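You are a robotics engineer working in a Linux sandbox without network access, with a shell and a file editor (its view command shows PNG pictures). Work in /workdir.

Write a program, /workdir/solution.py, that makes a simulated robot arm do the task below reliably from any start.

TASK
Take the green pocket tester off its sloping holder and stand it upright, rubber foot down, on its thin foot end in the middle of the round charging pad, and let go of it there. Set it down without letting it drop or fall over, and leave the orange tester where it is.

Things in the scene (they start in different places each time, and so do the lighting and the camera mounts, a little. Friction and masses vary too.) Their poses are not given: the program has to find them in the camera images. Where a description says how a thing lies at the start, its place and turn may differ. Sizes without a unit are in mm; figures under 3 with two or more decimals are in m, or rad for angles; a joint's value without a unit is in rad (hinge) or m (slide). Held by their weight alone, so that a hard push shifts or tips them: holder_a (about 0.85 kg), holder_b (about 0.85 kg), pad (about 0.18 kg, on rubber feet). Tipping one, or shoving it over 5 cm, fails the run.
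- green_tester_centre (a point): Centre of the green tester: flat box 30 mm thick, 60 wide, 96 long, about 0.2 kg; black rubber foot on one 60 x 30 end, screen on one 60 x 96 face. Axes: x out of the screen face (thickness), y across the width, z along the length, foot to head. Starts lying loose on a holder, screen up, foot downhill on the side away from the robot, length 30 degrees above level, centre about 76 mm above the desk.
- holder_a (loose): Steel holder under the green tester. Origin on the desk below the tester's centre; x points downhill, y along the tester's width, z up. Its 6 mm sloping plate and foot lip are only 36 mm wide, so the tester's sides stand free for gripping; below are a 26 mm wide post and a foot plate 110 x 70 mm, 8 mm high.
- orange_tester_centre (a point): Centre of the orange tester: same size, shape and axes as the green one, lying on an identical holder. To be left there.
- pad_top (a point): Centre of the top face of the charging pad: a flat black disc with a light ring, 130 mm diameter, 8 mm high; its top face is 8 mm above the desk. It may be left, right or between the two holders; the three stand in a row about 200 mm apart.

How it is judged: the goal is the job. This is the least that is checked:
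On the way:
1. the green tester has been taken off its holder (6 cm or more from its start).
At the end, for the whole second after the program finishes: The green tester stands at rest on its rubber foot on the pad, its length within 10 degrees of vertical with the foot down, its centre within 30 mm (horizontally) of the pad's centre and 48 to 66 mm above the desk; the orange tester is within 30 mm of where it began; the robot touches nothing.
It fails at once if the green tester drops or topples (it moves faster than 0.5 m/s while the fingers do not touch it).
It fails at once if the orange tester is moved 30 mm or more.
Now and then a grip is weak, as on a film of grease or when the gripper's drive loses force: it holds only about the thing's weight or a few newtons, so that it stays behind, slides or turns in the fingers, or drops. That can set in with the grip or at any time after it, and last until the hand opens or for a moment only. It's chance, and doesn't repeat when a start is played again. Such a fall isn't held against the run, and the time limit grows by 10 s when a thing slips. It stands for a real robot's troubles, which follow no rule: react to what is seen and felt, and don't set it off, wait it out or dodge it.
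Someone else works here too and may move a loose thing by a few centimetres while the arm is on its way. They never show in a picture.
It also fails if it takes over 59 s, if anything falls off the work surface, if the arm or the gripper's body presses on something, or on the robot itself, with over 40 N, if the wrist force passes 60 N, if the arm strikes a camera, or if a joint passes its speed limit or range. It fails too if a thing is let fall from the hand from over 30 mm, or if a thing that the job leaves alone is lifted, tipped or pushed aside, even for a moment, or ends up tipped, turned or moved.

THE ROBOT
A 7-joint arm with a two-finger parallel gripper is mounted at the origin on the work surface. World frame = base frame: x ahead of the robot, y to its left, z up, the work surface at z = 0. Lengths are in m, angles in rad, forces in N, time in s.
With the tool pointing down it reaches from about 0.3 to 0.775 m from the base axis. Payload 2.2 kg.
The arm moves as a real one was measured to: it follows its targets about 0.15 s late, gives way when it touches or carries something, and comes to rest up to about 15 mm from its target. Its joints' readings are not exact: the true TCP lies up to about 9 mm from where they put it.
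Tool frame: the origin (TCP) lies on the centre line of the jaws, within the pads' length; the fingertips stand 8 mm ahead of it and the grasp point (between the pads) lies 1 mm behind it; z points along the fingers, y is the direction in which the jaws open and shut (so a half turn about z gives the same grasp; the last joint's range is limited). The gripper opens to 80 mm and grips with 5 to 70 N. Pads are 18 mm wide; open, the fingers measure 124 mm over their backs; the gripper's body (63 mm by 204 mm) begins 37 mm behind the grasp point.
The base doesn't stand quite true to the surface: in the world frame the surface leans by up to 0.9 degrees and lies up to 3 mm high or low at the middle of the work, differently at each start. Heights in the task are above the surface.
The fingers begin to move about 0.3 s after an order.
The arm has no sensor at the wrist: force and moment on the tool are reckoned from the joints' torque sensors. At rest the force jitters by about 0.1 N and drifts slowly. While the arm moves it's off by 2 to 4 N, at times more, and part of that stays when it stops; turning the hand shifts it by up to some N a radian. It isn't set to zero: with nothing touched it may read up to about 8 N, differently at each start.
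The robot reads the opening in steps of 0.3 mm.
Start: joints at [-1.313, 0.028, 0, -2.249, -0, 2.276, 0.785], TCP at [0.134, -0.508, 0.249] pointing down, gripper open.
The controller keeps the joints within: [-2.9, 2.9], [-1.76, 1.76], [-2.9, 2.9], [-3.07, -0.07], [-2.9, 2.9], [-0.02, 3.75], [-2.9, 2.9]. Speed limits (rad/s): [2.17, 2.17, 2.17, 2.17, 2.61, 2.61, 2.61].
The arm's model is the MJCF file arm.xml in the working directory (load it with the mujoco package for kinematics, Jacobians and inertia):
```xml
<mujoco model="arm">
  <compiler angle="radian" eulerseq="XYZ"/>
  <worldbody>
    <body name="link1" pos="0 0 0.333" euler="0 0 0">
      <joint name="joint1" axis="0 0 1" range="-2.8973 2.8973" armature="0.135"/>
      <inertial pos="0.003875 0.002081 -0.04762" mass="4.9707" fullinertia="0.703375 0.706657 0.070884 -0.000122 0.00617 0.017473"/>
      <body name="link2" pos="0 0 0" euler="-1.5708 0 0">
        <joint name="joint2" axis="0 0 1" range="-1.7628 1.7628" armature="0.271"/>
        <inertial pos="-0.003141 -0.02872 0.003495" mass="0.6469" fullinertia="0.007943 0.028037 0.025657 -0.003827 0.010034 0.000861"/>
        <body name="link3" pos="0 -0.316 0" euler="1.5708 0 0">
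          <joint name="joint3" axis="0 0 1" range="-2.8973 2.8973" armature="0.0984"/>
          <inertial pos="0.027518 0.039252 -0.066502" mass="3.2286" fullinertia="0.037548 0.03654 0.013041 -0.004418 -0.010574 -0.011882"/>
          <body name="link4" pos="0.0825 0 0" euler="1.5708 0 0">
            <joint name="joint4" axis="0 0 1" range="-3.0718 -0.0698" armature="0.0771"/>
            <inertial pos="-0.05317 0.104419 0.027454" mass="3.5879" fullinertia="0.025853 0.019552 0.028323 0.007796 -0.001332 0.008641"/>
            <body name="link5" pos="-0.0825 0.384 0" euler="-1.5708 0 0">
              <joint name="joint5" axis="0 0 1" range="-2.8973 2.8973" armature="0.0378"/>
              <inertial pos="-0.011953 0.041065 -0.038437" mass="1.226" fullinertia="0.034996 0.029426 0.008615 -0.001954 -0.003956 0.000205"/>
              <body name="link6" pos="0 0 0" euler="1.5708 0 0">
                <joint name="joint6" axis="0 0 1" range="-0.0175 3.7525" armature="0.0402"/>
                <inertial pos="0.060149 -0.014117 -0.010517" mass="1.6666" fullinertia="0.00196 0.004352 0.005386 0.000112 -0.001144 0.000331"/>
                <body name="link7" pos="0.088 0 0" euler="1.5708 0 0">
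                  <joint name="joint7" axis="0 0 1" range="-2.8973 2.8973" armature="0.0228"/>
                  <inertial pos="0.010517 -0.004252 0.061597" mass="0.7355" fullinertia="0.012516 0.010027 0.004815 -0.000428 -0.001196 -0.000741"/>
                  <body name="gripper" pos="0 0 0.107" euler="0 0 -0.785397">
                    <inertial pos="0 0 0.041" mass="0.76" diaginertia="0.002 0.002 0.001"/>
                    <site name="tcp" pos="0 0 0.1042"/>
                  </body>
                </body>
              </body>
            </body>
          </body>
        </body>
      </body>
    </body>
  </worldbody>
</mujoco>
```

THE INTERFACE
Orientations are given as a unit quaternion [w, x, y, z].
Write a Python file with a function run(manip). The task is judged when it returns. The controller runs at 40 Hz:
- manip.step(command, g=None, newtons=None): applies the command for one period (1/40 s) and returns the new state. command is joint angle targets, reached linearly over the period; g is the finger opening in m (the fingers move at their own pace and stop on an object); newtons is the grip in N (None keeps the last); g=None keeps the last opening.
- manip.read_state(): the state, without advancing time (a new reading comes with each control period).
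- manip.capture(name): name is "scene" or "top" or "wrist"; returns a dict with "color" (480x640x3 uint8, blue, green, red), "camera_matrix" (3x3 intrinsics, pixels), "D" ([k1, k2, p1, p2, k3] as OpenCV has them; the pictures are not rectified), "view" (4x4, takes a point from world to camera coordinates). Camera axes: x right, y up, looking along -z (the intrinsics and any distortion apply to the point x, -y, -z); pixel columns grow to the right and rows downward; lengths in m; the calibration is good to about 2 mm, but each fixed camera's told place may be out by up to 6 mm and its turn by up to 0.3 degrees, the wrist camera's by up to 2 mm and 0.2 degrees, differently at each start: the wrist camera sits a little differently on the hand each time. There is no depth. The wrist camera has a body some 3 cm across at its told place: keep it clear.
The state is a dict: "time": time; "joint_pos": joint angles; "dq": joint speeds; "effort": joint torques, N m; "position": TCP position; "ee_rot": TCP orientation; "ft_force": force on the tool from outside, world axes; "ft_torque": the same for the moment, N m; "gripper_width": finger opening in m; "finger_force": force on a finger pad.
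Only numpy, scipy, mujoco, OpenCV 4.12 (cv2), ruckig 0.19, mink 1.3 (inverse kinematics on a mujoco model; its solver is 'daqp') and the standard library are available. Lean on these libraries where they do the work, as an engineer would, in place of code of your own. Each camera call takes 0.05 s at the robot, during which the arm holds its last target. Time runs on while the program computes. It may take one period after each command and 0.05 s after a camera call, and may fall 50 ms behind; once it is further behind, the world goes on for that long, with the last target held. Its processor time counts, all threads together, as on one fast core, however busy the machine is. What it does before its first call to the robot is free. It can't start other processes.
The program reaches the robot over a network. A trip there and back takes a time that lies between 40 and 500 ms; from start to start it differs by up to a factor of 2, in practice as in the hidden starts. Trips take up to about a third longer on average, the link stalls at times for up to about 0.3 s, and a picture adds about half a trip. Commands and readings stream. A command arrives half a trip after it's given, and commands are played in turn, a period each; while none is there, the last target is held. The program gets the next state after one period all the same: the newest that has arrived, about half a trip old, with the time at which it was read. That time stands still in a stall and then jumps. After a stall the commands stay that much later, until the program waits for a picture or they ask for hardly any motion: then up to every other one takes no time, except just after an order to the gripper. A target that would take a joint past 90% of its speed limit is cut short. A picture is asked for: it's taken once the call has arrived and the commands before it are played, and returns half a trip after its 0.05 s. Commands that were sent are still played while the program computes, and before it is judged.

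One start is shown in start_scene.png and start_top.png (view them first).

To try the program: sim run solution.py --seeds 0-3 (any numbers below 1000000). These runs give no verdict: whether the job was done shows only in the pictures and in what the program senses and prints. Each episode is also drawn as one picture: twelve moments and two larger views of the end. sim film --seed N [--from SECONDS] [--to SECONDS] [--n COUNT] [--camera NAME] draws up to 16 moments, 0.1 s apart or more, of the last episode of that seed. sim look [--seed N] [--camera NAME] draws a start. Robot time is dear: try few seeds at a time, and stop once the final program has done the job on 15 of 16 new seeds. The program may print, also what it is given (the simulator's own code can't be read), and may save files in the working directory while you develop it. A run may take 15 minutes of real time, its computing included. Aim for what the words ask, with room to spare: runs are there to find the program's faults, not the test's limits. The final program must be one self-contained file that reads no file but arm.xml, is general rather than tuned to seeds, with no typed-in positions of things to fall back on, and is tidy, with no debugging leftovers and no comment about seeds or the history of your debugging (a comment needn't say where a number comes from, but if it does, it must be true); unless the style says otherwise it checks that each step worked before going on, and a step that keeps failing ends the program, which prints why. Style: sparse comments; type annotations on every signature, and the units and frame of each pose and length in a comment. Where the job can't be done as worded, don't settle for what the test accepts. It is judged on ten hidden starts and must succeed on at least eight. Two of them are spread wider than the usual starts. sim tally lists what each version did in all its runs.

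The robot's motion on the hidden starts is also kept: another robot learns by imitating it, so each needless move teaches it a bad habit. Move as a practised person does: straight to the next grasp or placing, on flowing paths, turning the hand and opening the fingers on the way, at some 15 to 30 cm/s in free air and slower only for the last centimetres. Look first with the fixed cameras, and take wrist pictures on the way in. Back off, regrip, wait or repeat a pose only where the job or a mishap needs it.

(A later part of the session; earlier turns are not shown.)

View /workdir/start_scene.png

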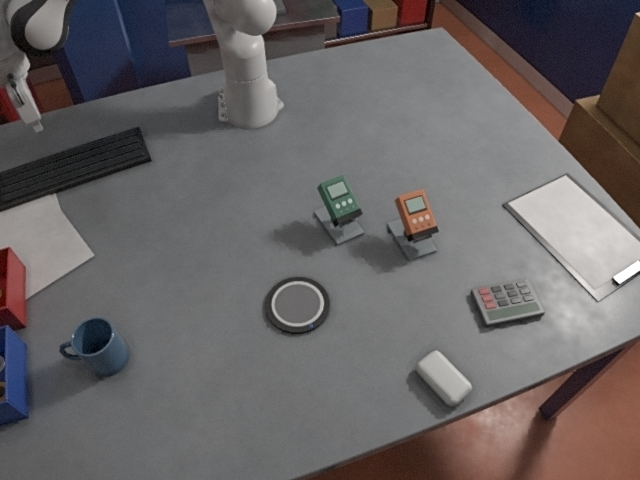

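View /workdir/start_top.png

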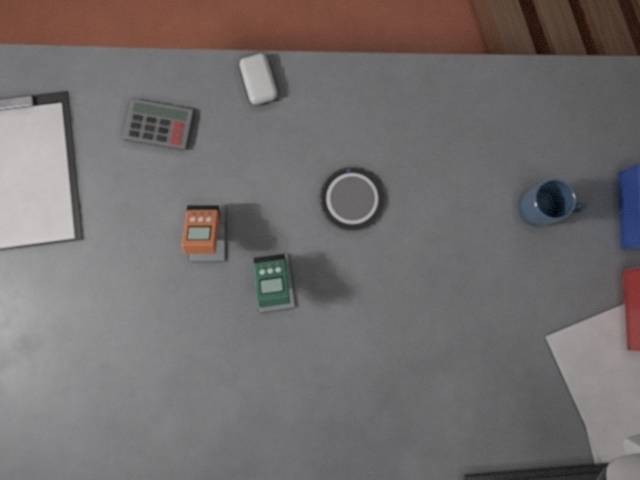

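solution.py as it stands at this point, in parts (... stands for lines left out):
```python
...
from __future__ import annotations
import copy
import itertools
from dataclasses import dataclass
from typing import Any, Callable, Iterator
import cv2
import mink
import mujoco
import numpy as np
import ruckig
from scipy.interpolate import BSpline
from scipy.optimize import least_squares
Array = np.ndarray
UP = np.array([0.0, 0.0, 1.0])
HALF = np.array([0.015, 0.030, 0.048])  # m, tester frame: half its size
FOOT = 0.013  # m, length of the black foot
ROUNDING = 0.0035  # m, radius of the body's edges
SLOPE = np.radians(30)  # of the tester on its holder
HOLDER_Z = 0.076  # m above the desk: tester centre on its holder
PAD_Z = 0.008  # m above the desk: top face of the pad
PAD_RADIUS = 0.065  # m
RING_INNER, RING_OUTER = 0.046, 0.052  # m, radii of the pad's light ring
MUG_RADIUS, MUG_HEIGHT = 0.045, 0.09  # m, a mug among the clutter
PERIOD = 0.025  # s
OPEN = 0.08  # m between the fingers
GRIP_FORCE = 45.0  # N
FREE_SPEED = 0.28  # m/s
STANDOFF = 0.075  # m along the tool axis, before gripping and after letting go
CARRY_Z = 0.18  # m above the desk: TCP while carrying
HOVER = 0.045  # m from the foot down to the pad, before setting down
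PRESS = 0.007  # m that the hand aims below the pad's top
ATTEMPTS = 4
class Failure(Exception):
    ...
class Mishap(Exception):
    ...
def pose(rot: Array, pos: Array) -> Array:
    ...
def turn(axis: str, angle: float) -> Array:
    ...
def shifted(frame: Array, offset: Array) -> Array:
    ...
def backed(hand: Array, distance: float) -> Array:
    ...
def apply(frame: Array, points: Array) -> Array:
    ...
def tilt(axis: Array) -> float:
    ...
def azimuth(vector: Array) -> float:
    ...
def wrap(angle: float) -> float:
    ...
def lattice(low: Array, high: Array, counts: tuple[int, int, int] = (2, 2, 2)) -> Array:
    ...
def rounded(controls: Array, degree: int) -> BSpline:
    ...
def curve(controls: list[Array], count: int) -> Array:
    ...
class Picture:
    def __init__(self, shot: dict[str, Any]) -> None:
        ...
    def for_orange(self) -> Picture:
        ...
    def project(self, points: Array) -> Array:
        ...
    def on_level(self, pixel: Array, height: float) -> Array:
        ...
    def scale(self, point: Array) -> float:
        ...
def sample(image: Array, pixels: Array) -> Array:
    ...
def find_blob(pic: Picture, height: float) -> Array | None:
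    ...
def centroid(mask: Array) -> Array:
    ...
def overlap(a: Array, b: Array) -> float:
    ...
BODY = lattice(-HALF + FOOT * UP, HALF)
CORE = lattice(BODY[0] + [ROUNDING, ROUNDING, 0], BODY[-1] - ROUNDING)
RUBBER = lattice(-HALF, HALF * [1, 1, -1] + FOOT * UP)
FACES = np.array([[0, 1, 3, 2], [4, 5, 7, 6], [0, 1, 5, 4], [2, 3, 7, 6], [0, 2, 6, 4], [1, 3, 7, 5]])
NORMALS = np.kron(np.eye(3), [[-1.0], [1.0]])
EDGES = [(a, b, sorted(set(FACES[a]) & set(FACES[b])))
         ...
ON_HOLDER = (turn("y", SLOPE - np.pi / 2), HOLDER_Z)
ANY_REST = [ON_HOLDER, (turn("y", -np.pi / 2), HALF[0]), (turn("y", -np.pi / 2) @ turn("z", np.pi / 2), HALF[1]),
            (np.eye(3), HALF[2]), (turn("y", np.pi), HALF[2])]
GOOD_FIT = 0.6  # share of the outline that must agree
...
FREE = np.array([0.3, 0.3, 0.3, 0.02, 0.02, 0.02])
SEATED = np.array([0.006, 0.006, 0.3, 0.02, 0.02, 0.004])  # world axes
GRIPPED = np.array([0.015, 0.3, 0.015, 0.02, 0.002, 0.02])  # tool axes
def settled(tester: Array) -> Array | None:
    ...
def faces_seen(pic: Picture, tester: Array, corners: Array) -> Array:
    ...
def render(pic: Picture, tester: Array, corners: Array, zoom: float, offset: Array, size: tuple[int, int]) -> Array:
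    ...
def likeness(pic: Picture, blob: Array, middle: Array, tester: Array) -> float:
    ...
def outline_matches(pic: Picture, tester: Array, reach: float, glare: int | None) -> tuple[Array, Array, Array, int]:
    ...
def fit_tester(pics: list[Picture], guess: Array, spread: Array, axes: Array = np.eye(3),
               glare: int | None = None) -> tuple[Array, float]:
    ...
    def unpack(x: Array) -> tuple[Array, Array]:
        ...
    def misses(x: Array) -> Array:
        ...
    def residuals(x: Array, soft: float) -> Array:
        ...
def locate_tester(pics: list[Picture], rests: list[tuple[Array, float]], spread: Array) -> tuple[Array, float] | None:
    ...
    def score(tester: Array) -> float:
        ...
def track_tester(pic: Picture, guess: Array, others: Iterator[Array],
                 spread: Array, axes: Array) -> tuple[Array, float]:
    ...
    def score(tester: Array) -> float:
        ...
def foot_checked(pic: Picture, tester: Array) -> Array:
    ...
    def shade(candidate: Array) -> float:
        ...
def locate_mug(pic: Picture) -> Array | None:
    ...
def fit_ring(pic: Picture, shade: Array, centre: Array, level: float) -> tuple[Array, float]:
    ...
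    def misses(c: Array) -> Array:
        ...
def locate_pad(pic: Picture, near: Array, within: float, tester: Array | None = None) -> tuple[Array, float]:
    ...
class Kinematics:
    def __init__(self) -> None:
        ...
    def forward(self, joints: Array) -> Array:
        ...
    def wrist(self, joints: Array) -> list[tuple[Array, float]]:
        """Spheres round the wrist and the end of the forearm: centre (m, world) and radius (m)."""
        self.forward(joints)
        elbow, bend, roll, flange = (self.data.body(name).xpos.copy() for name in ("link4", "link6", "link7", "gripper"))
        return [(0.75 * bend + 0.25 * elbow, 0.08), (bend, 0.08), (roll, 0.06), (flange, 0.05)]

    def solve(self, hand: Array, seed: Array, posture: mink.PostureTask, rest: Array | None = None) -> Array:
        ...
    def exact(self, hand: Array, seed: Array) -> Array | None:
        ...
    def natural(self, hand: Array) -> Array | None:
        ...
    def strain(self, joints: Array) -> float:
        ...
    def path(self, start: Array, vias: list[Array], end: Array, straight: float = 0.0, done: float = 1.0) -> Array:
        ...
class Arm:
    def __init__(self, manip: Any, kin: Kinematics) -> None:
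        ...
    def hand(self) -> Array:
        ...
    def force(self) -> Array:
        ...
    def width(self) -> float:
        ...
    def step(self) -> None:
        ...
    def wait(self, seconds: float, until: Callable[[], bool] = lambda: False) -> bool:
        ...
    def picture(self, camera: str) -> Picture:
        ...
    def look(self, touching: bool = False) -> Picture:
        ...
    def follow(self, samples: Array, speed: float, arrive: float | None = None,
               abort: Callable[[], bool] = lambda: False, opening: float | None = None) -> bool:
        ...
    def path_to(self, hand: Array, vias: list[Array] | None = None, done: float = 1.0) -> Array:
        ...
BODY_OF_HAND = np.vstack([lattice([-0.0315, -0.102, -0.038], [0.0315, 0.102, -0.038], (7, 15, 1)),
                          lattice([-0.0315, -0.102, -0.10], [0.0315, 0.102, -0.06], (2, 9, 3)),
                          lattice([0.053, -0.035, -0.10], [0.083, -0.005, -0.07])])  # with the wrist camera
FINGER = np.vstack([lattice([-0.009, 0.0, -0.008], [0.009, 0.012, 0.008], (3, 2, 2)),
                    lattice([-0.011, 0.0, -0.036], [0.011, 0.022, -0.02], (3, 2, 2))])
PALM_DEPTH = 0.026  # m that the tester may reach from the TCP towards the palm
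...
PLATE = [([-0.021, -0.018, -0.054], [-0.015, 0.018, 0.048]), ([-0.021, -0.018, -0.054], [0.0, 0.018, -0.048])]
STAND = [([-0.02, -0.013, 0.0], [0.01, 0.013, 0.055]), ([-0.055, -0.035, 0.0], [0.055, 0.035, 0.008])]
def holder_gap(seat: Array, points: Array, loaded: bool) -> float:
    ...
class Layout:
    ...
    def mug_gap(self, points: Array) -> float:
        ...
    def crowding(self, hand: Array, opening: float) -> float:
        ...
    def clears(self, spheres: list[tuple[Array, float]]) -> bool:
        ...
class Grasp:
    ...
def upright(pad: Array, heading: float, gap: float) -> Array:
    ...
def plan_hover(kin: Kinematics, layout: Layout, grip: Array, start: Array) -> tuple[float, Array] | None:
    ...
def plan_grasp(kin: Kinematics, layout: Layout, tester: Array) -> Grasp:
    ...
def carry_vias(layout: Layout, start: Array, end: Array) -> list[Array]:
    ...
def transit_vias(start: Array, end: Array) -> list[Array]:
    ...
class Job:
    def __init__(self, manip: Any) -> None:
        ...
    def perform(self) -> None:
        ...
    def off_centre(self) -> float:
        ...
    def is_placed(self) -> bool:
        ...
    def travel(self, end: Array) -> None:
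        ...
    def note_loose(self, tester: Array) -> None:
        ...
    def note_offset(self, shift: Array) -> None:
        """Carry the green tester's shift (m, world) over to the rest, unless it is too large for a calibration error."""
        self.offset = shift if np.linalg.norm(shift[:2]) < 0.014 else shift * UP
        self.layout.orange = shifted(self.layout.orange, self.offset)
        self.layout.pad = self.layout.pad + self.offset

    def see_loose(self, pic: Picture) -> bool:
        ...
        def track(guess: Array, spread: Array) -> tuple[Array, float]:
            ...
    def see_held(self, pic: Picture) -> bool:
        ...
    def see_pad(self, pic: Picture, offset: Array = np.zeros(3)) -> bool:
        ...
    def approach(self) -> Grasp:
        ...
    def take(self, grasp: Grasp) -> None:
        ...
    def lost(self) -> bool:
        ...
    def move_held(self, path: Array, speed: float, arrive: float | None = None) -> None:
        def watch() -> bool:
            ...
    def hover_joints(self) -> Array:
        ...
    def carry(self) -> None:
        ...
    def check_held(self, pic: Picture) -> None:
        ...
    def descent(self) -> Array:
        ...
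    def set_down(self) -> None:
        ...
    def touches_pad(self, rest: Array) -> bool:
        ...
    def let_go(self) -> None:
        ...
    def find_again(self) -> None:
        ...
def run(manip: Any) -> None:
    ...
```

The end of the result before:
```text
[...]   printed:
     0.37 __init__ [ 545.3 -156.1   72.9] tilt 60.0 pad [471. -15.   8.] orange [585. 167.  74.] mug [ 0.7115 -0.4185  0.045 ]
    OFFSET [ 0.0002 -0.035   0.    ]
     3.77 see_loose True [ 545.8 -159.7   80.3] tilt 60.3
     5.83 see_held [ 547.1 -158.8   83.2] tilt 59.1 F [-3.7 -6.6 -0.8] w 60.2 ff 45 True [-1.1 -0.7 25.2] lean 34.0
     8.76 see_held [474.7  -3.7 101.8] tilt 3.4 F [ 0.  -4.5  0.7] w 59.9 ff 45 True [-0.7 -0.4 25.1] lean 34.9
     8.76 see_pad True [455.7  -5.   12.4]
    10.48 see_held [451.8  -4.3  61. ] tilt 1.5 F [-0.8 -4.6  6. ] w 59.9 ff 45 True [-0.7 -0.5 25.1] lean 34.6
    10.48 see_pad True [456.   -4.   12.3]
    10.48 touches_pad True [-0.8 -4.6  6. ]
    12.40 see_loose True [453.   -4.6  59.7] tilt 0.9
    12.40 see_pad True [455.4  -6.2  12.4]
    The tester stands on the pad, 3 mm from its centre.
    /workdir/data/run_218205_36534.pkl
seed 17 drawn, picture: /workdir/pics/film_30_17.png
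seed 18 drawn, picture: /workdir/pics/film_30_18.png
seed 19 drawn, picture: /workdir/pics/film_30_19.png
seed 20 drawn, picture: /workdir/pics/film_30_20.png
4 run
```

```bash
cd /workdir; python - <<'E'
s=open('solution.py').read()
s=s.replace('''        elbow, bend, roll, flange = (self.data.body(name).xpos.copy() for name in ("link4", "link6", "link7", "gripper"))''','''        names = ("link4", "link6", "link7", "gripper")
        elbow, bend, roll, flange = (self.data.body(name).xpos.copy() for name in names)''')
s=s.replace("Carry the green tester's shift (m, world) over to the rest, unless it is too large for a calibration error.","Carry the tester's shift (m, world) over to the other things, as far as it is a calibration error.")
open('solution.py','w').write(s)
E
wc solution.py; sed -n '1,/^# -* the job/p' solution.py | head -c 29500
```

```bash
cd /workdir; sed -n '/^class Arm/,/^# -* the job/p' solution.py | tail -n +55
```

```text
 1024  6623 52729 solution.py
"""Take the green tester off its holder and stand it on the charging pad.

The hand grips the tester's sides near its head, leaning so that the turn
upright is shared between picking and placing. Fixed cameras give the layout; wrist
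pictures give the last millimetres and show how the tester sits in the fingers.

Lengths are in m and angles in rad. A pose is a 4x4 matrix. Poses and points are in
the world (base) frame unless a comment names another.
"""
from __future__ import annotations

import copy
import itertools
from dataclasses import dataclass
from typing import Any, Callable, Iterator

import cv2
import mink
import mujoco
import numpy as np
import ruckig
from scipy.interpolate import BSpline
from scipy.optimize import least_squares

Array = np.ndarray

UP = np.array([0.0, 0.0, 1.0])
HALF = np.array([0.015, 0.030, 0.048])  # m, tester frame: half its size
FOOT = 0.013  # m, length of the black foot
ROUNDING = 0.0035  # m, radius of the body's edges
SLOPE = np.radians(30)  # of the tester on its holder
HOLDER_Z = 0.076  # m above the desk: tester centre on its holder
PAD_Z = 0.008  # m above the desk: top face of the pad
PAD_RADIUS = 0.065  # m
RING_INNER, RING_OUTER = 0.046, 0.052  # m, radii of the pad's light ring
MUG_RADIUS, MUG_HEIGHT = 0.045, 0.09  # m, a mug among the clutter

PERIOD = 0.025  # s
OPEN = 0.08  # m between the fingers
GRIP_FORCE = 45.0  # N
FREE_SPEED = 0.28  # m/s
STANDOFF = 0.075  # m along the tool axis, before gripping and after letting go
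CARRY_Z = 0.18  # m above the desk: TCP while carrying
HOVER = 0.045  # m from the foot down to the pad, before setting down
PRESS = 0.007  # m that the hand aims below the pad's top
ATTEMPTS = 4


class Failure(Exception):
    """The job cannot go on."""


class Mishap(Exception):
    """A step went wrong and the hand is empty: look again and retry."""


# ---------------------------------------------------------------- geometry

def pose(rot: Array, pos: Array) -> Array:
    out = np.eye(4)
    out[:3, :3], out[:3, 3] = rot, pos
    return out


def turn(axis: str, angle: float) -> Array:
    return cv2.Rodrigues(angle * np.eye(3)["xyz".index(axis)])[0]


def shifted(frame: Array, offset: Array) -> Array:
    """The pose moved by an offset (m, world)."""
    return pose(frame[:3, :3], frame[:3, 3] + offset)


def backed(hand: Array, distance: float) -> Array:
    """The hand pose drawn back by a distance (m) along the fingers."""
    return shifted(hand, -distance * hand[:3, 2])


def apply(frame: Array, points: Array) -> Array:
    return points @ frame[:3, :3].T + frame[:3, 3]


def tilt(axis: Array) -> float:
    return float(np.arccos(np.clip(axis[2], -1, 1)))


def azimuth(vector: Array) -> float:
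    return float(np.arctan2(vector[1], vector[0]))


def wrap(angle: float) -> float:
    return (angle + np.pi) % (2 * np.pi) - np.pi


def lattice(low: Array, high: Array, counts: tuple[int, int, int] = (2, 2, 2)) -> Array:
    return np.array(list(itertools.product(*map(np.linspace, low, high, counts))))


def rounded(controls: Array, degree: int) -> BSpline:
    """A smooth curve over [0, 1] that rounds the corners of a polyline."""
    degree = min(degree, len(controls) - 1)
    knots = np.concatenate([[0] * degree, np.linspace(0, 1, len(controls) - degree + 1), [1] * degree])
    return BSpline(knots, controls, degree)


def curve(controls: list[Array], count: int) -> Array:
    """Evenly spaced points (m) along a rounded polyline."""
    dense = rounded(np.array(controls), 2)(np.linspace(0, 1, 200))
    run_up = np.append(0, np.cumsum(np.linalg.norm(np.diff(dense, axis=0), axis=1) + 1e-9))
    return np.column_stack([np.interp(np.linspace(0, run_up[-1], count), run_up, axis) for axis in dense.T])


# ---------------------------------------------------------------- vision

class Picture:
    def __init__(self, shot: dict[str, Any]) -> None:
        self.matrix = np.asarray(shot["camera_matrix"], float)
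        self.distortion = np.asarray(shot["D"], float)
        self.view = np.diag([1.0, -1.0, -1.0, 1.0]) @ shot["view"]  # world to OpenCV camera frame, m
        self.eye = np.linalg.inv(self.view)[:3, 3]  # m, world
        colour = cv2.GaussianBlur(shot["color"], (0, 0), 0.8).astype(np.float32)
        channels = cv2.split(colour)
        self.grey = sum(channels) / 3
        # The grey desk fills most of any picture, so it gives the white balance.
        gain = np.median((self.grey[::8, ::8, None] + 1) / (colour[::8, ::8] + 1), axis=(0, 1))
        self.channels = [c * float(np.clip(k, 0.9, 1.1)) for c, k in zip(channels, gain)]
        blue, green, red = self.channels
        self.tint = green - np.maximum(red, blue)  # positive only on the tester's colour
        self.chroma = green - 0.5 * (red + blue)  # linear, for placing edges

    def for_orange(self) -> Picture:
        """The same picture, set to find the orange tester instead of the green one."""
        other, (blue, green, red) = copy.copy(self), self.channels
        other.tint, other.chroma = 0.4 * np.minimum(red - green, 2 * (green - blue)), 0.4 * (red - blue)
        return other

    def project(self, points: Array) -> Array:
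        """Pixels of points (m, world)."""
        local = apply(self.view, points)
        xy = local[..., :2] / np.maximum(local[..., 2:], 0.01)
        r2 = np.minimum(np.sum(xy * xy, axis=-1, keepdims=True), 1.5)
        k1, k2, p1, p2, k3 = self.distortion
        bent = xy * (1 + r2 * (k1 + r2 * (k2 + r2 * k3)) + 2 * xy @ [[p2], [p1]]) + r2 * [p2, p1]
        return bent * np.diag(self.matrix)[:2] + self.matrix[:2, 2]

    def on_level(self, pixel: Array, height: float) -> Array:
        """The point (m, world) at a given height that is seen at a pixel."""
        xy = cv2.undistortPoints(np.reshape(pixel, (1, 1, 2)).astype(float), self.matrix, self.distortion)
        ray = self.view[:3, :3].T @ np.append(xy.ravel(), 1.0)
        return self.eye + ray * (height - self.eye[2]) / ray[2]

    def scale(self, point: Array) -> float:
        """Pixels per m at a point (m, world)."""
        return float(self.matrix[0, 0] / np.linalg.norm(point - self.eye))


def sample(image: Array, pixels: Array) -> Array:
    """Image values at a 2-D array of pixels; NaN outside the image."""
    return cv2.remap(image, pixels.astype(np.float32), None, cv2.INTER_LINEAR,
                     borderMode=cv2.BORDER_CONSTANT, borderValue=float("nan"))


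def find_blob(pic: Picture, height: float) -> Array | None:
    """Filled mask of the most strongly coloured hand-sized patch within reach, at about a height (m)."""
    mask = (pic.tint > np.maximum(0.07 * pic.grey, 4)).astype(np.uint8)
    mask = cv2.morphologyEx(mask, cv2.MORPH_OPEN, np.ones((2, 2), np.uint8))
    count, labels, stats, centres = cv2.connectedComponentsWithStats(mask)
    strength = np.bincount(labels.ravel(), pic.tint.ravel(), count)
    for i in 1 + np.argsort(-strength[1:])[:12]:
        spot = pic.on_level(centres[i], height)
        area = stats[i, cv2.CC_STAT_AREA] / pic.scale(spot) ** 2  # m^2
        if spot[0] > 0.15 and abs(spot[1]) < 0.5 and np.hypot(*spot[:2]) < 0.85 and 6e-4 < area < 0.03:
            hull = cv2.convexHull(cv2.findNonZero((labels == i).astype(np.uint8)))
            return cv2.fillConvexPoly(np.zeros_like(mask), hull, 1)
    return None


def centroid(mask: Array) -> Array:
    moments = cv2.moments(mask, True)
    return np.array([moments["m10"], moments["m01"]]) / max(moments["m00"], 1)


def overlap(a: Array, b: Array) -> float:
    return np.count_nonzero(a & b) / max(np.count_nonzero(a | b), 1)


# Corners in m, tester frame. Faces run -x, +x, -y, +y, -z, +z.
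BODY = lattice(-HALF + FOOT * UP, HALF)
CORE = lattice(BODY[0] + [ROUNDING, ROUNDING, 0], BODY[-1] - ROUNDING)
RUBBER = lattice(-HALF, HALF * [1, 1, -1] + FOOT * UP)
FACES = np.array([[0, 1, 3, 2], [4, 5, 7, 6], [0, 1, 5, 4], [2, 3, 7, 6], [0, 2, 6, 4], [1, 3, 7, 5]])
NORMALS = np.kron(np.eye(3), [[-1.0], [1.0]])
EDGES = [(a, b, sorted(set(FACES[a]) & set(FACES[b])))
         for a, b in itertools.combinations(range(6), 2) if a // 2 != b // 2]

# Ways the tester can rest: its turn at zero heading, and its centre's height (m above the desk).
ON_HOLDER = (turn("y", SLOPE - np.pi / 2), HOLDER_Z)
ANY_REST = [ON_HOLDER, (turn("y", -np.pi / 2), HALF[0]), (turn("y", -np.pi / 2) @ turn("z", np.pi / 2), HALF[1]),
            (np.eye(3), HALF[2]), (turn("y", np.pi), HALF[2])]

GOOD_FIT = 0.6  # share of the outline that must agree

# How far a guess may be off: about three axes (rad), then along them (m).
FREE = np.array([0.3, 0.3, 0.3, 0.02, 0.02, 0.02])
SEATED = np.array([0.006, 0.006, 0.3, 0.02, 0.02, 0.004])  # world axes
GRIPPED = np.array([0.015, 0.3, 0.015, 0.02, 0.002, 0.02])  # tool axes


def settled(tester: Array) -> Array | None:
    """The pose turned into the way of resting that it is close to, if there is one."""
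    for (rot, _), flip in itertools.product(ANY_REST, (np.eye(3), turn("z", np.pi))):
        left = tester[:3, :3] @ (rot @ flip).T
        if tilt(left[:, 2]) < np.radians(12):
            return pose(turn("z", azimuth(left[:, 0])) @ rot @ flip, tester[:3, 3])
    return None


def faces_seen(pic: Picture, tester: Array, corners: Array) -> Array:
    eye = tester[:3, :3].T @ (pic.eye - tester[:3, 3])  # m, tester frame
    seen = np.sum((eye - corners[FACES[:, 0]]) * NORMALS, axis=1) > 0
    seen[5 if corners is RUBBER else 4] = False  # where body and foot meet
    return seen


def render(pic: Picture, tester: Array, corners: Array, zoom: float, offset: Array, size: tuple[int, int]) -> Array:
    """Mask of the body or the foot, drawn at zoom * pixel + offset."""
    mask = np.zeros(size, np.uint8)
    pixels = np.round(8 * (zoom * pic.project(apply(tester, corners)) + offset)).astype(np.int32)
    for face in FACES[faces_seen(pic, tester, corners)]:
        cv2.fillConvexPoly(mask, pixels[face], 1, shift=3)
    return mask


def likeness(pic: Picture, blob: Array, middle: Array, tester: Array) -> float:
    """How well a pose explains the shape of the coloured patch and the dark foot next to it."""
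    zoom = 500 / pic.scale(tester[:3, 3])
    offset = 40 - zoom * pic.project(tester[:3, 3])
    body, foot = (render(pic, tester, corners, zoom, offset, (80, 80)) for corners in (BODY, RUBBER))
    warp = np.column_stack([zoom * np.eye(2), centroid(body) - zoom * middle])
    patch, grey = (cv2.warpAffine(image, warp, (80, 80), borderMode=cv2.BORDER_REPLICATE) for image in (blob, pic.grey))
    dark = np.sum(grey[foot > 0] < 0.6 * np.median(grey)) / (foot.sum() + 20)
    return overlap(body, patch) + 0.25 * float(dark)


def outline_matches(pic: Picture, tester: Array, reach: float, glare: int | None) -> tuple[Array, Array, Array, int]:
    """Points of the body's outline (m, tester frame), their pixels as found within reach (m),
    their outward normals in the image, and how many points were in view."""
    seen = faces_seen(pic, tester, CORE) & (np.arange(6) != glare)
    eye = tester[:3, :3].T @ (pic.eye - tester[:3, 3])  # m, tester frame
    points, tangents = [], []
    for a, b, (i, j) in EDGES:
        if seen[a] == seen[b]:
            continue
        edge, ray = CORE[j] - CORE[i], eye - CORE[i]
        across = np.cross(edge, ray / np.linalg.norm(ray))
        along = np.linspace(0.05, 0.95, int(np.linalg.norm(across) / 0.0025))
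        bulge = NORMALS[a] if b == 4 else across / np.linalg.norm(across) * np.sign(across @ (NORMALS[a] + NORMALS[b]))
        points += list(CORE[i] + along[:, None] * edge + ROUNDING * bulge)
        tangents += [0.01 * edge] * len(along)
    if not points:
        return np.zeros((0, 3)), np.zeros((0, 2)), np.zeros((0, 2)), 0
    points, tangents = np.array(points), np.array(tangents)
    pixels = pic.project(apply(tester, points))
    normals = (pic.project(apply(tester, points + tangents)) - pixels) @ [[0, 1], [-1, 0]]
    normals /= np.linalg.norm(normals, axis=1, keepdims=True) + 1e-9
    normals *= np.sign(np.sum(normals * (pixels - pixels.mean(axis=0)), axis=1))[:, None]
    scale = pic.scale(tester[:3, 3])
    blur = 10 if scale > 2000 else 6  # pixels across an edge
    span = int(np.clip(reach * scale, 3, 90)) + blur // 2
    offsets = np.arange(-span, span + 1.0)
    lines = pixels[:, None] + offsets[:, None] * normals[:, None]
    chroma, tint, grey = (sample(image, lines) for image in (pic.chroma, pic.tint, pic.grey))
    coloured = tint > np.clip(0.04 * grey, 3, 6)
    # A step down in colour with none further out: the screen and keys make steps too.
    drop = np.nan_to_num(chroma[:, :-blur] - chroma[:, blur:])
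    colour_beyond = np.cumsum(coloured[:, ::-1], axis=1)[:, ::-1][:, blur:] > 1
    drop[~coloured[:, :-blur] | colour_beyond] = 0
    rows, best = np.arange(len(points)), drop.argmax(axis=1)
    window = chroma[rows[:, None], best[:, None] + np.arange(blur + 1)]
    found = (drop[rows, best] > 4) & np.isfinite(window).all(axis=1)
    share = np.clip((window - window[:, -1:]) / np.maximum(drop[rows, best], 1)[:, None], 0, 1)
    matched = pixels + (offsets[best] + share.sum(axis=1) - 0.5)[:, None] * normals
    return points[found], matched[found], normals[found], int(np.isfinite(grey[:, span]).sum())


def fit_tester(pics: list[Picture], guess: Array, spread: Array, axes: Array = np.eye(3),
               glare: int | None = None) -> tuple[Array, float]:
    """The tester's pose fitted to its outline, and the share of the outline that agrees.

    spread refers to the columns of axes; glare names a face that shows no colour.
    With several cameras, each gets an image offset that takes up its calibration error.
    """
    slack = 0.006 if len(pics) > 1 else 1e-6  # m
    scales = [pic.scale(guess[:3, 3]) for pic in pics]
    sigma = np.concatenate([spread, slack * np.repeat(scales, 2)])

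    def unpack(x: Array) -> tuple[Array, Array]:
        x = x * sigma
        rot = cv2.Rodrigues(axes @ x[:3])[0] @ guess[:3, :3]
        return pose(rot, guess[:3, 3] + axes @ x[3:6]), x[6:].reshape(-1, 2)

    def misses(x: Array) -> Array:
        tester, offsets = unpack(x)
        return np.concatenate([np.sum((pic.project(apply(tester, points)) + offset - pixels) * normals, axis=1)
                               for pic, offset, (points, pixels, normals, _) in zip(pics, offsets, matches)])

    def residuals(x: Array, soft: float) -> Array:
        miss = misses(x)
        return np.concatenate([0.5 * soft * np.sign(miss) * np.sqrt(np.log1p((miss / soft) ** 2)), x])

    x = np.zeros(len(sigma))
    for reach in (0.02, 0.008, 0.003):  # m
        tester, offsets = unpack(x)
        matches = [outline_matches(pic, shifted(tester, pic.view[:2, :3].T @ offset / scale), reach, glare)
                   for pic, offset, scale in zip(pics, offsets, scales)]
        soft = max(1.0, 0.25 * reach * max(scales))  # pixels
        x = least_squares(residuals, x, args=(soft,), method="lm", x_scale=1.0, xtol=1e-3, ftol=1e-3, max_nfev=120).x
    agree = np.abs(misses(x)) < max(2.0, 0.001 * max(scales))
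    return unpack(x)[0], float(agree.sum() / max(sum(match[3] for match in matches), 25))


def locate_tester(pics: list[Picture], rests: list[tuple[Array, float]], spread: Array) -> tuple[Array, float] | None:
    """A tester's pose and fit, found without an earlier guess."""
    blobs = [(pic, find_blob(pic, HALF[2])) for pic in pics]
    blobs = [(pic, blob, centroid(blob)) for pic, blob in blobs
             if blob is not None and blob[2:-2, 2:-2].sum() == blob.sum()]  # not cut by the picture's edge
    if not blobs:
        return None

    def score(tester: Array) -> float:
        return float(np.mean([likeness(*blob, tester) for blob in blobs]))

    fits = []
    for rot, height in rests:
        spot = np.mean([pic.on_level(middle, height) for pic, _, middle in blobs], axis=0)
        turns = [turn("z", heading) @ rot for heading in np.radians(np.arange(0, 360, 15))]
        guess = max((pose(r, spot - 0.5 * FOOT * r[:, 2]) for r in turns), key=score)
        fits.append(fit_tester([blob[0] for blob in blobs], guess, spread))
    return max(fits, key=lambda fit: fit[1] + 2 * score(fit[0]))


def track_tester(pic: Picture, guess: Array, others: Iterator[Array],
                 spread: Array, axes: Array) -> tuple[Array, float]:
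    """The tester's pose and fit in a close picture: near the guess, or else near one of the other poses."""
    fits = [fit_tester([pic], guess, spread, axes)]
    blob = find_blob(pic, guess[2, 3]) if fits[0][1] < 0.9 else None
    if blob is None:
        return fits[0]
    patch = blob[::5, ::5]

    def score(tester: Array) -> float:
        return overlap(render(pic, tester, BODY, 0.2, np.zeros(2), patch.shape), patch)

    faces = np.flatnonzero(faces_seen(pic, guess, CORE))
    if len(faces) > 1:
        fits += [fit_tester([pic], guess, spread, axes, face) for face in faces]
    fits += [fit_tester([pic], other, spread, axes) for other in sorted(others, key=score)[-3:]]
    return max(fits, key=lambda fit: fit[1] + 0.5 * score(fit[0]))


def foot_checked(pic: Picture, tester: Array) -> Array:
    """The pose of a lying tester, turned end for end if the dark foot shows at the other end."""
    def shade(candidate: Array) -> float:
        top = (NORMALS @ candidate[2, :3]).argmax()
        band = RUBBER[FACES[top]].mean(axis=0) + lattice(-0.003 * np.ones(3), 0.003 * np.ones(3), (3, 3, 3))
        return float(np.median(sample(pic.grey, pic.project(apply(candidate, band))[None])))

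    swapped = tester @ pose(turn("x", np.pi), FOOT * UP)
    return swapped if abs(tester[2, 2]) < 0.25 and shade(swapped) < 0.7 * shade(tester) else tester


def locate_mug(pic: Picture) -> Array | None:
    """The centre (m, world) of the blue mug, if it stands within reach."""
    other, (blue, green, red) = copy.copy(pic), pic.channels
    other.tint = np.minimum(green - red, blue - green)
    blob = find_blob(other, MUG_HEIGHT / 2)
    return None if blob is None else pic.on_level(centroid(blob), MUG_HEIGHT / 2)


def fit_ring(pic: Picture, shade: Array, centre: Array, level: float) -> tuple[Array, float]:
    """Refine the ring's centre (m, world), expected at a height level (m); also the share of it seen."""
    angles = np.linspace(0, 2 * np.pi, 120, endpoint=False)
    spokes = np.column_stack([np.cos(angles), np.sin(angles), 0 * angles])
    pitch = 0.0005  # m
    radii = RING_OUTER + pitch * np.arange(-18, 19)
    profile = sample(shade, pic.project(centre + spokes[:, None] * radii[:, None]))
    drop = np.nan_to_num(profile[:, :-8] - profile[:, 8:])
    # Step outwards from the light ring to the dark rim, not from the ring's middle to a shadow.
    drop[profile[:, 8:] > np.nan_to_num(profile[:, -3:].mean(axis=1), nan=np.inf)[:, None] + drop] = 0
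    rows, best = np.arange(len(angles)), drop.argmax(axis=1)
    window = np.exp(profile[rows[:, None], best[:, None] + np.arange(9)])
    found = (drop[rows, best] > 0.2) & np.isfinite(window).all(axis=1)
    if found.sum() < 15:
        return centre, 0.0
    window = window[found] - window[found, -1:]
    edge = radii[best[found]] + pitch * (np.clip(window / window[:, :1], 0, 1).sum(axis=1) - 0.5)
    points = centre + spokes[found] * edge[:, None]

    def misses(c: Array) -> Array:
        """Distance (mm) from the ring of the points, slid along their rays to the height of c."""
        slid = pic.eye + (points - pic.eye) * (c[2] - pic.eye[2]) / (centre[2] - pic.eye[2])
        return 1000 * (np.linalg.norm(slid - c, axis=1) - RING_OUTER)

    fit = least_squares(lambda c: np.append(misses(c), 60 * (c[2] - level)), centre,
                        loss="soft_l1", f_scale=0.3, xtol=1e-5)
    if pic.scale(centre) > 1500:
        return fit.x, float(np.mean(np.abs(misses(fit.x)) < 0.8) * found.mean())
    # From afar the ring's size does not tell its height.
    return pic.on_level(pic.project(fit.x), level), float(np.mean(np.abs(misses(fit.x)) < 1.8) * found.mean())


def locate_pad(pic: Picture, near: Array, within: float, tester: Array | None = None) -> tuple[Array, float]:
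    """The centre of the pad's top within a distance (m) of a point (m, world), and the share of its ring seen.

    tester is the pose of a tester that may hide part of it.
    """
    shade = np.log(pic.grey + 10)
    if tester is not None:
        hidden = sum(render(pic, tester, corners, 1.0, np.zeros(2), shade.shape) for corners in (BODY, RUBBER))
        shade[cv2.dilate(hidden, np.ones((1 + int(0.003 * pic.scale(tester[:3, 3])),) * 2, np.uint8)) > 0] = np.nan
    cell = 0.002  # m
    half = int(PAD_RADIUS / cell) + 2
    ticks = cell * np.arange(-int(within / cell) - half, int(within / cell) + half + 1)
    grid = near + np.stack([*np.meshgrid(ticks, ticks), np.zeros((len(ticks),) * 2)], axis=-1)
    slopes = np.nan_to_num(np.gradient(sample(shade, pic.project(grid))))
    slopes /= np.hypot(*slopes) + 0.08
    # Going outwards, the shade rises onto the ring, falls off it, and rises again at the pad's edge.
    outward = cell * np.mgrid[-half:half + 1, -half:half + 1]
    radius = np.hypot(*outward) + 1e-9
    steps = sum(sign * np.exp(-((radius - r) / 0.003) ** 2)
                for sign, r in ((0.6, RING_INNER), (-1.0, RING_OUTER), (0.5, PAD_RADIUS)))
    score = sum(cv2.filter2D(slope, -1, steps * axis / radius) for slope, axis in zip(slopes, outward))
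    inside = np.s_[half:-half, half:-half]
    centre, share = grid[inside][np.unravel_index(score[inside].argmax(), score[inside].shape)], 0.0
    for _ in range(3):
        centre, share = fit_ring(pic, shade, centre, near[2])
    return centre, share if abs(centre[2] - PAD_Z) < 0.028 else 0.0


# ---------------------------------------------------------------- arm

class Kinematics:
    def __init__(self) -> None:
        self.model = mujoco.MjModel.from_xml_path("arm.xml")
        self.model.jnt_range[:] += [0.06, -0.06]
        self.data = mujoco.MjData(self.model)
        self.config = mink.Configuration(self.model)
        self.reach = mink.FrameTask("tcp", "site", position_cost=1.0, orientation_cost=0.3, lm_damping=0.5)
        self.relaxed = mink.PostureTask(self.model, cost=0.006 * np.array([1, 0.3, 1.2, 0.3, 0.8, 0.3, 0.5]))
        self.on_course = mink.PostureTask(self.model, cost=0.03 * np.array([1, 0.5, 1, 0.5, 1, 0.5, 1]))
        self.limits = [mink.ConfigurationLimit(self.model)]

    def forward(self, joints: Array) -> Array:
        self.data.qpos[:] = joints
        mujoco.mj_kinematics(self.model, self.data)
        return pose(self.data.site_xmat[0].reshape(3, 3), self.data.site_xpos[0])

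    def wrist(self, joints: Array) -> list[tuple[Array, float]]:
        """Spheres round the wrist and the end of the forearm: centre (m, world) and radius (m)."""
        self.forward(joints)
        names = ("link4", "link6", "link7", "gripper")
        elbow, bend, roll, flange = (self.data.body(name).xpos.copy() for name in names)
        return [(0.75 * bend + 0.25 * elbow, 0.08), (bend, 0.08), (roll, 0.06), (flange, 0.05)]

    def solve(self, hand: Array, seed: Array, posture: mink.PostureTask, rest: Array | None = None) -> Array:
        """Joints as near as can be to a hand pose, drawn towards a rest posture or else kept near the seed."""
        self.config.update(np.clip(seed, *self.model.jnt_range.T))
        self.reach.set_target(mink.SE3.from_matrix(hand))
        for _ in range(20):
            posture.set_target(self.config.q if rest is None else rest)
            step = mink.solve_ik(self.config, [self.reach, posture], 1.0, "daqp", damping=1e-6, limits=self.limits)
            self.config.integrate_inplace(step, min(1.0, 0.5 / (np.abs(step).max() + 1e-9)))
            if np.abs(step).max() < 0.004:
                break
        return self.config.q

    def exact(self, hand: Array, seed: Array) -> Array | None:
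        joints = self.solve(hand, seed, self.relaxed)
        error = np.abs(self.forward(joints) - hand)
        return joints if error[:3, 3].max() < 0.001 and error.max() < 0.01 else None

    def natural(self, hand: Array) -> Array | None:
        """Joints for a hand pose with the elbow up and the wrist little twisted."""
        facing = azimuth(hand[:3, 3])
        twist = wrap(np.pi / 4 + facing - azimuth(np.cross(UP, hand[:3, 1])))
        rest = np.array([facing, 0.3, 0.0, -2.1, 0.0, 2.4, twist])
        return self.exact(hand, self.solve(hand, rest, self.relaxed, rest))

    def strain(self, joints: Array) -> float:
        """Cost of a posture that is twisted, stretched or near a joint limit."""
        low, high = self.model.jnt_range.T
        cramped = np.maximum(0, 0.2 - np.minimum(joints - low, high - joints)).sum()
        return float(0.5 * (joints[2] ** 2 + joints[4] ** 2) + 8 * cramped + 3 * max(0, joints[3] + 1.1))

    def path(self, start: Array, vias: list[Array], end: Array, straight: float = 0.0, done: float = 1.0) -> Array:
        """Joint samples that take the TCP round via points (m, world).

        The hand keeps its turn over the first straight m and has turned by the share done of the way.
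        """
        controls = [self.forward(start)[:3, 3], *vias, self.forward(end)[:3, 3]]
        length = np.linalg.norm(np.diff(curve(controls, 30), axis=0), axis=1).sum()
        points = curve(controls, int(np.clip(length / 0.02, 8, 24)))
        begin = min(straight / (length + 1e-9), 0.3)
        shares = np.clip((np.linspace(0, 1, len(points)) - begin) / (done - begin), 0, 1)
        shares = 0.3 * shares + 0.7 * shares ** 2 * (3 - 2 * shares)
        blends = start + shares[:, None] * (end - start)
        samples = [start]
        for point, blend, last in zip(points[1:-1], blends[1:], blends):
            hand = pose(self.forward(blend)[:3, :3], point)
            samples.append(self.solve(hand, samples[-1] + blend - last, self.on_course, blend))
        return np.array([*samples, end])


class Arm:
    def __init__(self, manip: Any, kin: Kinematics) -> None:
        self.manip, self.kin = manip, kin
        self.state = manip.read_state()
        self.joints = np.array(self.state["joint_pos"])  # where the arm is meant to be
        self.sag = np.zeros(7)  # command minus reading, at rest
        self.opening = OPEN  # m

    @property
    def hand(self) -> Array:
        """TCP pose by the joints' readings."""
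        return self.kin.forward(self.state["joint_pos"])

    @property
    def force(self) -> Array:
        return np.array(self.state["ft_force"])

    @property
    def width(self) -> float:
        return float(self.state["gripper_width"])

    def step(self) -> None:
        self.state = self.manip.step(self.joints + self.sag, self.opening, GRIP_FORCE)

    def wait(self, seconds: float, until: Callable[[], bool] = lambda: False) -> bool:
        for _ in range(round(seconds / PERIOD)):
            if until():
                return True
            self.step()
        return until()

    def picture(self, camera: str) -> Picture:
        shot = self.manip.capture(camera)
        self.state = self.manip.read_state()
        return Picture(shot)

    def look(self, touching: bool = False) -> Picture:
        """A wrist picture at the end of a move. In free air it also measures the arm's sag."""
        self.wait(0.1)
        pic = self.picture("wrist")
        self.wait(1.0, lambda: np.abs(self.state["dq"]).max() < 0.03)
        if not touching:
            command = self.joints + self.sag
            self.joints = np.array(self.state["joint_pos"])
            self.sag = command - self.joints
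        return pic

    def follow(self, samples: Array, speed: float, arrive: float | None = None,
               abort: Callable[[], bool] = lambda: False, opening: float | None = None) -> bool:
        """Run through joint samples at speed, slowing to arrive (both m/s); False if aborted.

        An opening (m) is ordered so that the fingers start just as the arm comes to rest.
        """
        spline = rounded(samples, 4)
        shares = np.linspace(0, 1, 150)
        joints = spline(shares)
        hands = np.array([self.kin.forward(q) for q in joints])
        travel = np.linalg.norm(np.diff(hands[:, :3, 3], axis=0), axis=1)  # m
        turning = np.linalg.norm(np.diff(hands[:, :3, :3], axis=0), axis=(1, 2)) / np.sqrt(2)
        allowed = np.minimum(speed, (arrive or speed) + 3.0 * (travel.sum() - np.cumsum(travel)))
        paces = [travel / allowed, turning / 1.1, np.abs(np.diff(joints, axis=0)).max(axis=1) / 1.2]
        clock = np.append(0, np.cumsum(np.linalg.norm(paces, 4, axis=0) + 1e-6))  # s at full pace

        otg, now, out = ruckig.Ruckig(1, PERIOD), ruckig.InputParameter(1), ruckig.OutputParameter(1)
        now.current_position, now.target_position = [0.0], [clock[-1]]
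        now.max_velocity, now.max_acceleration, now.max_jerk = [1.0], [3.0], [12.0]
        aborted, result = False, ruckig.Result.Working
        while result == ruckig.Result.Working:
            result = otg.update(now, out)
            out.pass_to_input(now)
            self.joints = spline(np.interp(out.new_position[0], clock, shares))
            if opening is not None and not aborted and out.trajectory.duration - out.time < 0.15:
                self.opening = opening
            self.step()
            if not aborted and abort():
                aborted = True
                now.control_interface = ruckig.ControlInterface.Velocity
                now.max_acceleration, now.max_jerk = [5.0], [50.0]
```

```text
        shares = np.linspace(0, 1, 150)
        joints = spline(shares)
        hands = np.array([self.kin.forward(q) for q in joints])
        travel = np.linalg.norm(np.diff(hands[:, :3, 3], axis=0), axis=1)  # m
        turning = np.linalg.norm(np.diff(hands[:, :3, :3], axis=0), axis=(1, 2)) / np.sqrt(2)
        allowed = np.minimum(speed, (arrive or speed) + 3.0 * (travel.sum() - np.cumsum(travel)))
        paces = [travel / allowed, turning / 1.1, np.abs(np.diff(joints, axis=0)).max(axis=1) / 1.2]
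        clock = np.append(0, np.cumsum(np.linalg.norm(paces, 4, axis=0) + 1e-6))  # s at full pace

        otg, now, out = ruckig.Ruckig(1, PERIOD), ruckig.InputParameter(1), ruckig.OutputParameter(1)
        now.current_position, now.target_position = [0.0], [clock[-1]]
        now.max_velocity, now.max_acceleration, now.max_jerk = [1.0], [3.0], [12.0]
        aborted, result = False, ruckig.Result.Working
        while result == ruckig.Result.Working:
            result = otg.update(now, out)
            out.pass_to_input(now)
            self.joints = spline(np.interp(out.new_position[0], clock, shares))
            if opening is not None and not aborted and out.trajectory.duration - out.time < 0.15:
                self.opening = opening
            self.step()
            if not aborted and abort():
                aborted = True
                now.control_interface = ruckig.ControlInterface.Velocity
                now.max_acceleration, now.max_jerk = [5.0], [50.0]
        return not aborted

    def path_to(self, hand: Array, vias: list[Array] | None = None, done: float = 1.0) -> Array:
        """A short path to a hand pose, or as near to it as the arm gets, round via points (m, world)."""
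        end = self.kin.solve(hand, self.joints, self.kin.relaxed)
        return self.kin.path(self.joints, vias or [], end, done=done)


# ---------------------------------------------------------------- planning

# Points on the hand in m, tool frame; the finger's are for a closed hand.
BODY_OF_HAND = np.vstack([lattice([-0.0315, -0.102, -0.038], [0.0315, 0.102, -0.038], (7, 15, 1)),
                          lattice([-0.0315, -0.102, -0.10], [0.0315, 0.102, -0.06], (2, 9, 3)),
                          lattice([0.053, -0.035, -0.10], [0.083, -0.005, -0.07])])  # with the wrist camera
FINGER = np.vstack([lattice([-0.009, 0.0, -0.008], [0.009, 0.012, 0.008], (3, 2, 2)),
                    lattice([-0.011, 0.0, -0.036], [0.011, 0.022, -0.02], (3, 2, 2))])
PALM_DEPTH = 0.026  # m that the tester may reach from the TCP towards the palm

# The holder as boxes (low corner, high corner) in m: plate and lip in the tester frame, post and foot in its own.
PLATE = [([-0.021, -0.018, -0.054], [-0.015, 0.018, 0.048]), ([-0.021, -0.018, -0.054], [0.0, 0.018, -0.048])]
STAND = [([-0.02, -0.013, 0.0], [0.01, 0.013, 0.055]), ([-0.055, -0.035, 0.0], [0.055, 0.035, 0.008])]


def holder_gap(seat: Array, points: Array, loaded: bool) -> float:
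    """Least distance (m) from points (m, world) to a holder, with or without a tester at the pose seat."""
    base = pose(turn("z", azimuth(seat[:3, 0])), seat[:3, 3] - HOLDER_Z * UP)
    gaps = []
    for frame, boxes in ((seat, PLATE + [(-HALF, HALF)] * loaded), (base, STAND)):
        local = apply(np.linalg.inv(frame), points)
        for low, high in boxes:
            beyond = np.maximum(low - local, local - high)
            gaps.append(np.linalg.norm(np.maximum(beyond, 0), axis=1) + np.minimum(beyond.max(axis=1), 0))
    return float(np.min(gaps))


@dataclass
class Layout:
    seat: Array  # pose of the green tester as it lay on its holder
    orange: Array  # pose of the orange tester
    pad: Array  # m, world: centre of the pad's top
    mug: Array | None  # m, world: centre of the mug
    desk: float = 0.0  # m, world: height of the desk under the green tester

    def mug_gap(self, points: Array) -> float:
        """Least distance (m) from points (m, world) to the mug."""
        if self.mug is None:
            return np.inf
        beside = np.linalg.norm(points[:, :2] - self.mug[:2], axis=1) - MUG_RADIUS
        return float(np.maximum(beside, points[:, 2] - MUG_HEIGHT).min())

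    def crowding(self, hand: Array, opening: float) -> float:
        """Cost of a hand pose that comes close to things or to the desk; opening in m."""
        finger = FINGER + [0, opening / 2, 0]
        fingers, body = apply(hand, np.vstack([finger, finger * [1, -1, 1]])), apply(hand, BODY_OF_HAND)
        both = np.vstack([fingers, body])
        shortfalls = [0.022 - holder_gap(self.orange, body, True), 0.018 - holder_gap(self.orange, fingers, True),
                      0.012 - holder_gap(self.seat, both, False), 0.02 - self.mug_gap(both),
                      0.02 + self.desk - body[:, 2].min(), 2 * (0.005 + self.desk - fingers[:, 2].min())]
        return float(np.sum((np.maximum(shortfalls, 0) / 0.009) ** 2))

    def clears(self, spheres: list[tuple[Array, float]]) -> bool:
        """Whether spheres (centre in m, world; radius in m) stay off the things and the desk."""
        return all(min(holder_gap(self.orange, centre[None], True), holder_gap(self.seat, centre[None], False),
                       self.mug_gap(centre[None]), centre[2]) > radius + 0.005 for centre, radius in spheres)


@dataclass
class Grasp:
    grip: Array  # hand pose in the tester frame, m
    width: float  # m between the closed fingers
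    opening: float  # m between the open fingers
    ready: Array  # joints at the standoff


def upright(pad: Array, heading: float, gap: float) -> Array:
    """Pose of the tester standing with its foot a gap (m) above the pad's centre (m, world)."""
    return pose(turn("z", heading), pad + (HALF[2] + gap) * UP)


def plan_hover(kin: Kinematics, layout: Layout, grip: Array, start: Array) -> tuple[float, Array] | None:
    """Cost and joints of the best pose for holding the tester upright over the pad.

    grip is the hand pose in the tester frame; start the joints that the arm comes from.
    """
    jaws = azimuth(kin.forward(start)[:3, 1])
    square = azimuth(layout.pad) - np.pi / 2  # heading of the jaws with the wrist untwisted
    options = []
    for twist in np.radians(np.arange(-180, 180, 15)):
        heading = square + twist - azimuth(grip[:3, 1])
        crowding = layout.crowding(upright(layout.pad, heading, 0.0) @ grip, OPEN)
        options.append((crowding + 0.5 * abs(twist) + 0.4 * abs(wrap(square + twist - jaws)), crowding, heading))
    plans = []
    for _, crowding, heading in sorted(options)[:14]:
        joints = kin.natural(upright(layout.pad, heading, HOVER) @ grip)
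        away = backed(upright(layout.pad, heading, 0.0) @ grip, STANDOFF + 0.02)
        if joints is None or kin.exact(away, joints) is None:
            continue
        if layout.clears([(centre - HOVER * UP, radius) for centre, radius in kin.wrist(joints)]):
            plans.append((crowding + kin.strain(joints) + 0.3 * float(np.linalg.norm(joints - start)), joints))
            if kin.strain(joints) < 0.6 or len(plans) == 4:
                break
    return min(plans, key=lambda plan: plan[0], default=None)


def plan_grasp(kin: Kinematics, layout: Layout, tester: Array) -> Grasp:
    """The easiest grip near the head with which the tester can be both taken and stood up."""
    options = []
    # Small positive leans let the wrist camera see the pad past the held tester.
    leans = {25: 0.1, 35: 0.0, 45: 1.2, 55: 2.5, -30: 2.5, -45: 3.0, -55: 3.5}  # degrees: cost
    for quarter, (degrees, cost) in itertools.product(range(4), leans.items()):
        lean = np.radians(degrees)
        depth, width = (HALF[1], 2 * HALF[0]) if quarter % 2 else (HALF[0], 2 * HALF[1])
        centred = pose(turn("z", quarter * np.pi / 2) @ turn("y", lean) @ turn("x", np.pi), 0.02 * UP)
        deep = backed(centred, depth * abs(np.sin(lean)) + (HALF[2] - 0.02) * np.cos(lean) - PALM_DEPTH)
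        hand = tester @ deep
        if tilt(-hand[:3, 2]) > np.radians(58) or abs(hand[2, 1]) > 0.7:
            continue
        variants = []
        for back, play in ((0.0, 0.02), (0.005, 0.02), (0.0, 0.014), (0.005, 0.014)):  # m
            crowding = max(layout.crowding(backed(hand, back + d), width + play) for d in (0.0, 0.025))
            variants.append((crowding + 80 * (back + 0.02 - play), backed(deep, back), width + play))
            if crowding < 0.3:
                break
        crowding, grip, opening = min(variants, key=lambda variant: variant[0])
        options.append((cost + crowding + 2 * abs(hand[2, 1]), grip, width, opening))
    best_cost, best = np.inf, None
    for cost, grip, width, opening in sorted(options, key=lambda option: option[0]):
        if cost + 0.5 > min(best_cost, 14.0):
            break
        ready = kin.natural(backed(tester @ grip, STANDOFF))
        closed = None if ready is None else kin.exact(tester @ grip, ready)
        if closed is None or not layout.clears(kin.wrist(closed) + kin.wrist(ready)):
            continue
        hover = plan_hover(kin, layout, grip, closed)
        if hover is not None:
            cost += kin.strain(closed) + hover[0] + 2 * max(0, np.linalg.norm(closed - ready) - 0.45)
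            if cost < best_cost:
                best_cost, best = cost, Grasp(grip, width, opening, ready)
    if best is None:
        raise Failure("there is no clear grip from which the tester can be stood up")
    return best


def carry_vias(layout: Layout, start: Array, end: Array) -> list[Array]:
    """Via points for the TCP between two points (m, world): up, past the orange tester, and down."""
    rise, fall = np.append(start[:2], max(CARRY_Z, start[2] + 0.05)), np.append(end[:2], max(CARRY_Z - 0.01, end[2]))
    lift, middle = start + 0.03 * UP, (rise + fall) / 2
    side = np.cross(UP, fall - rise) / (np.linalg.norm(fall - rise) + 1e-9)
    orange = layout.orange[:2, 3]
    room = min(0.12, *(np.linalg.norm(p[:2] - orange) - 0.005 for p in (start, end)))  # m
    farthest = max(0.6, np.hypot(*start[:2]), np.hypot(*end[:2])) + 0.005  # m from the base
    for bow in sorted(np.linspace(-0.16, 0.16, 17), key=abs):
        vias = [lift, rise, middle + bow * side, fall]
        points = curve([start, *vias, end], 40)[:, :2]
        radii = np.linalg.norm(points, axis=1)
        if np.linalg.norm(points - orange, axis=1).min() > room and 0.35 < radii.min() and radii.max() < farthest:
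            return vias
    return [lift, *(point + 0.05 * UP for point in (rise, middle, fall))]


def transit_vias(start: Array, end: Array) -> list[Array]:
    """Via points for the empty hand between two points (m, world): above the things, in an arc round the base."""
    middle = (start + end) / 2
    middle[:2] *= max(1.0, min(np.hypot(*start[:2]), np.hypot(*end[:2])) / np.hypot(*middle[:2]))
    if np.linalg.norm((end - start)[:2]) < 0.05:
        return [middle + 0.02 * UP]
    middle[2] = max(middle[2], CARRY_Z + 0.02)
    rise, fall = ([np.append(p[:2], CARRY_Z)] if p[2] < 0.13 else [] for p in (start, end))
    return [*rise, middle, *fall]


# ---------------------------------------------------------------- the job
```

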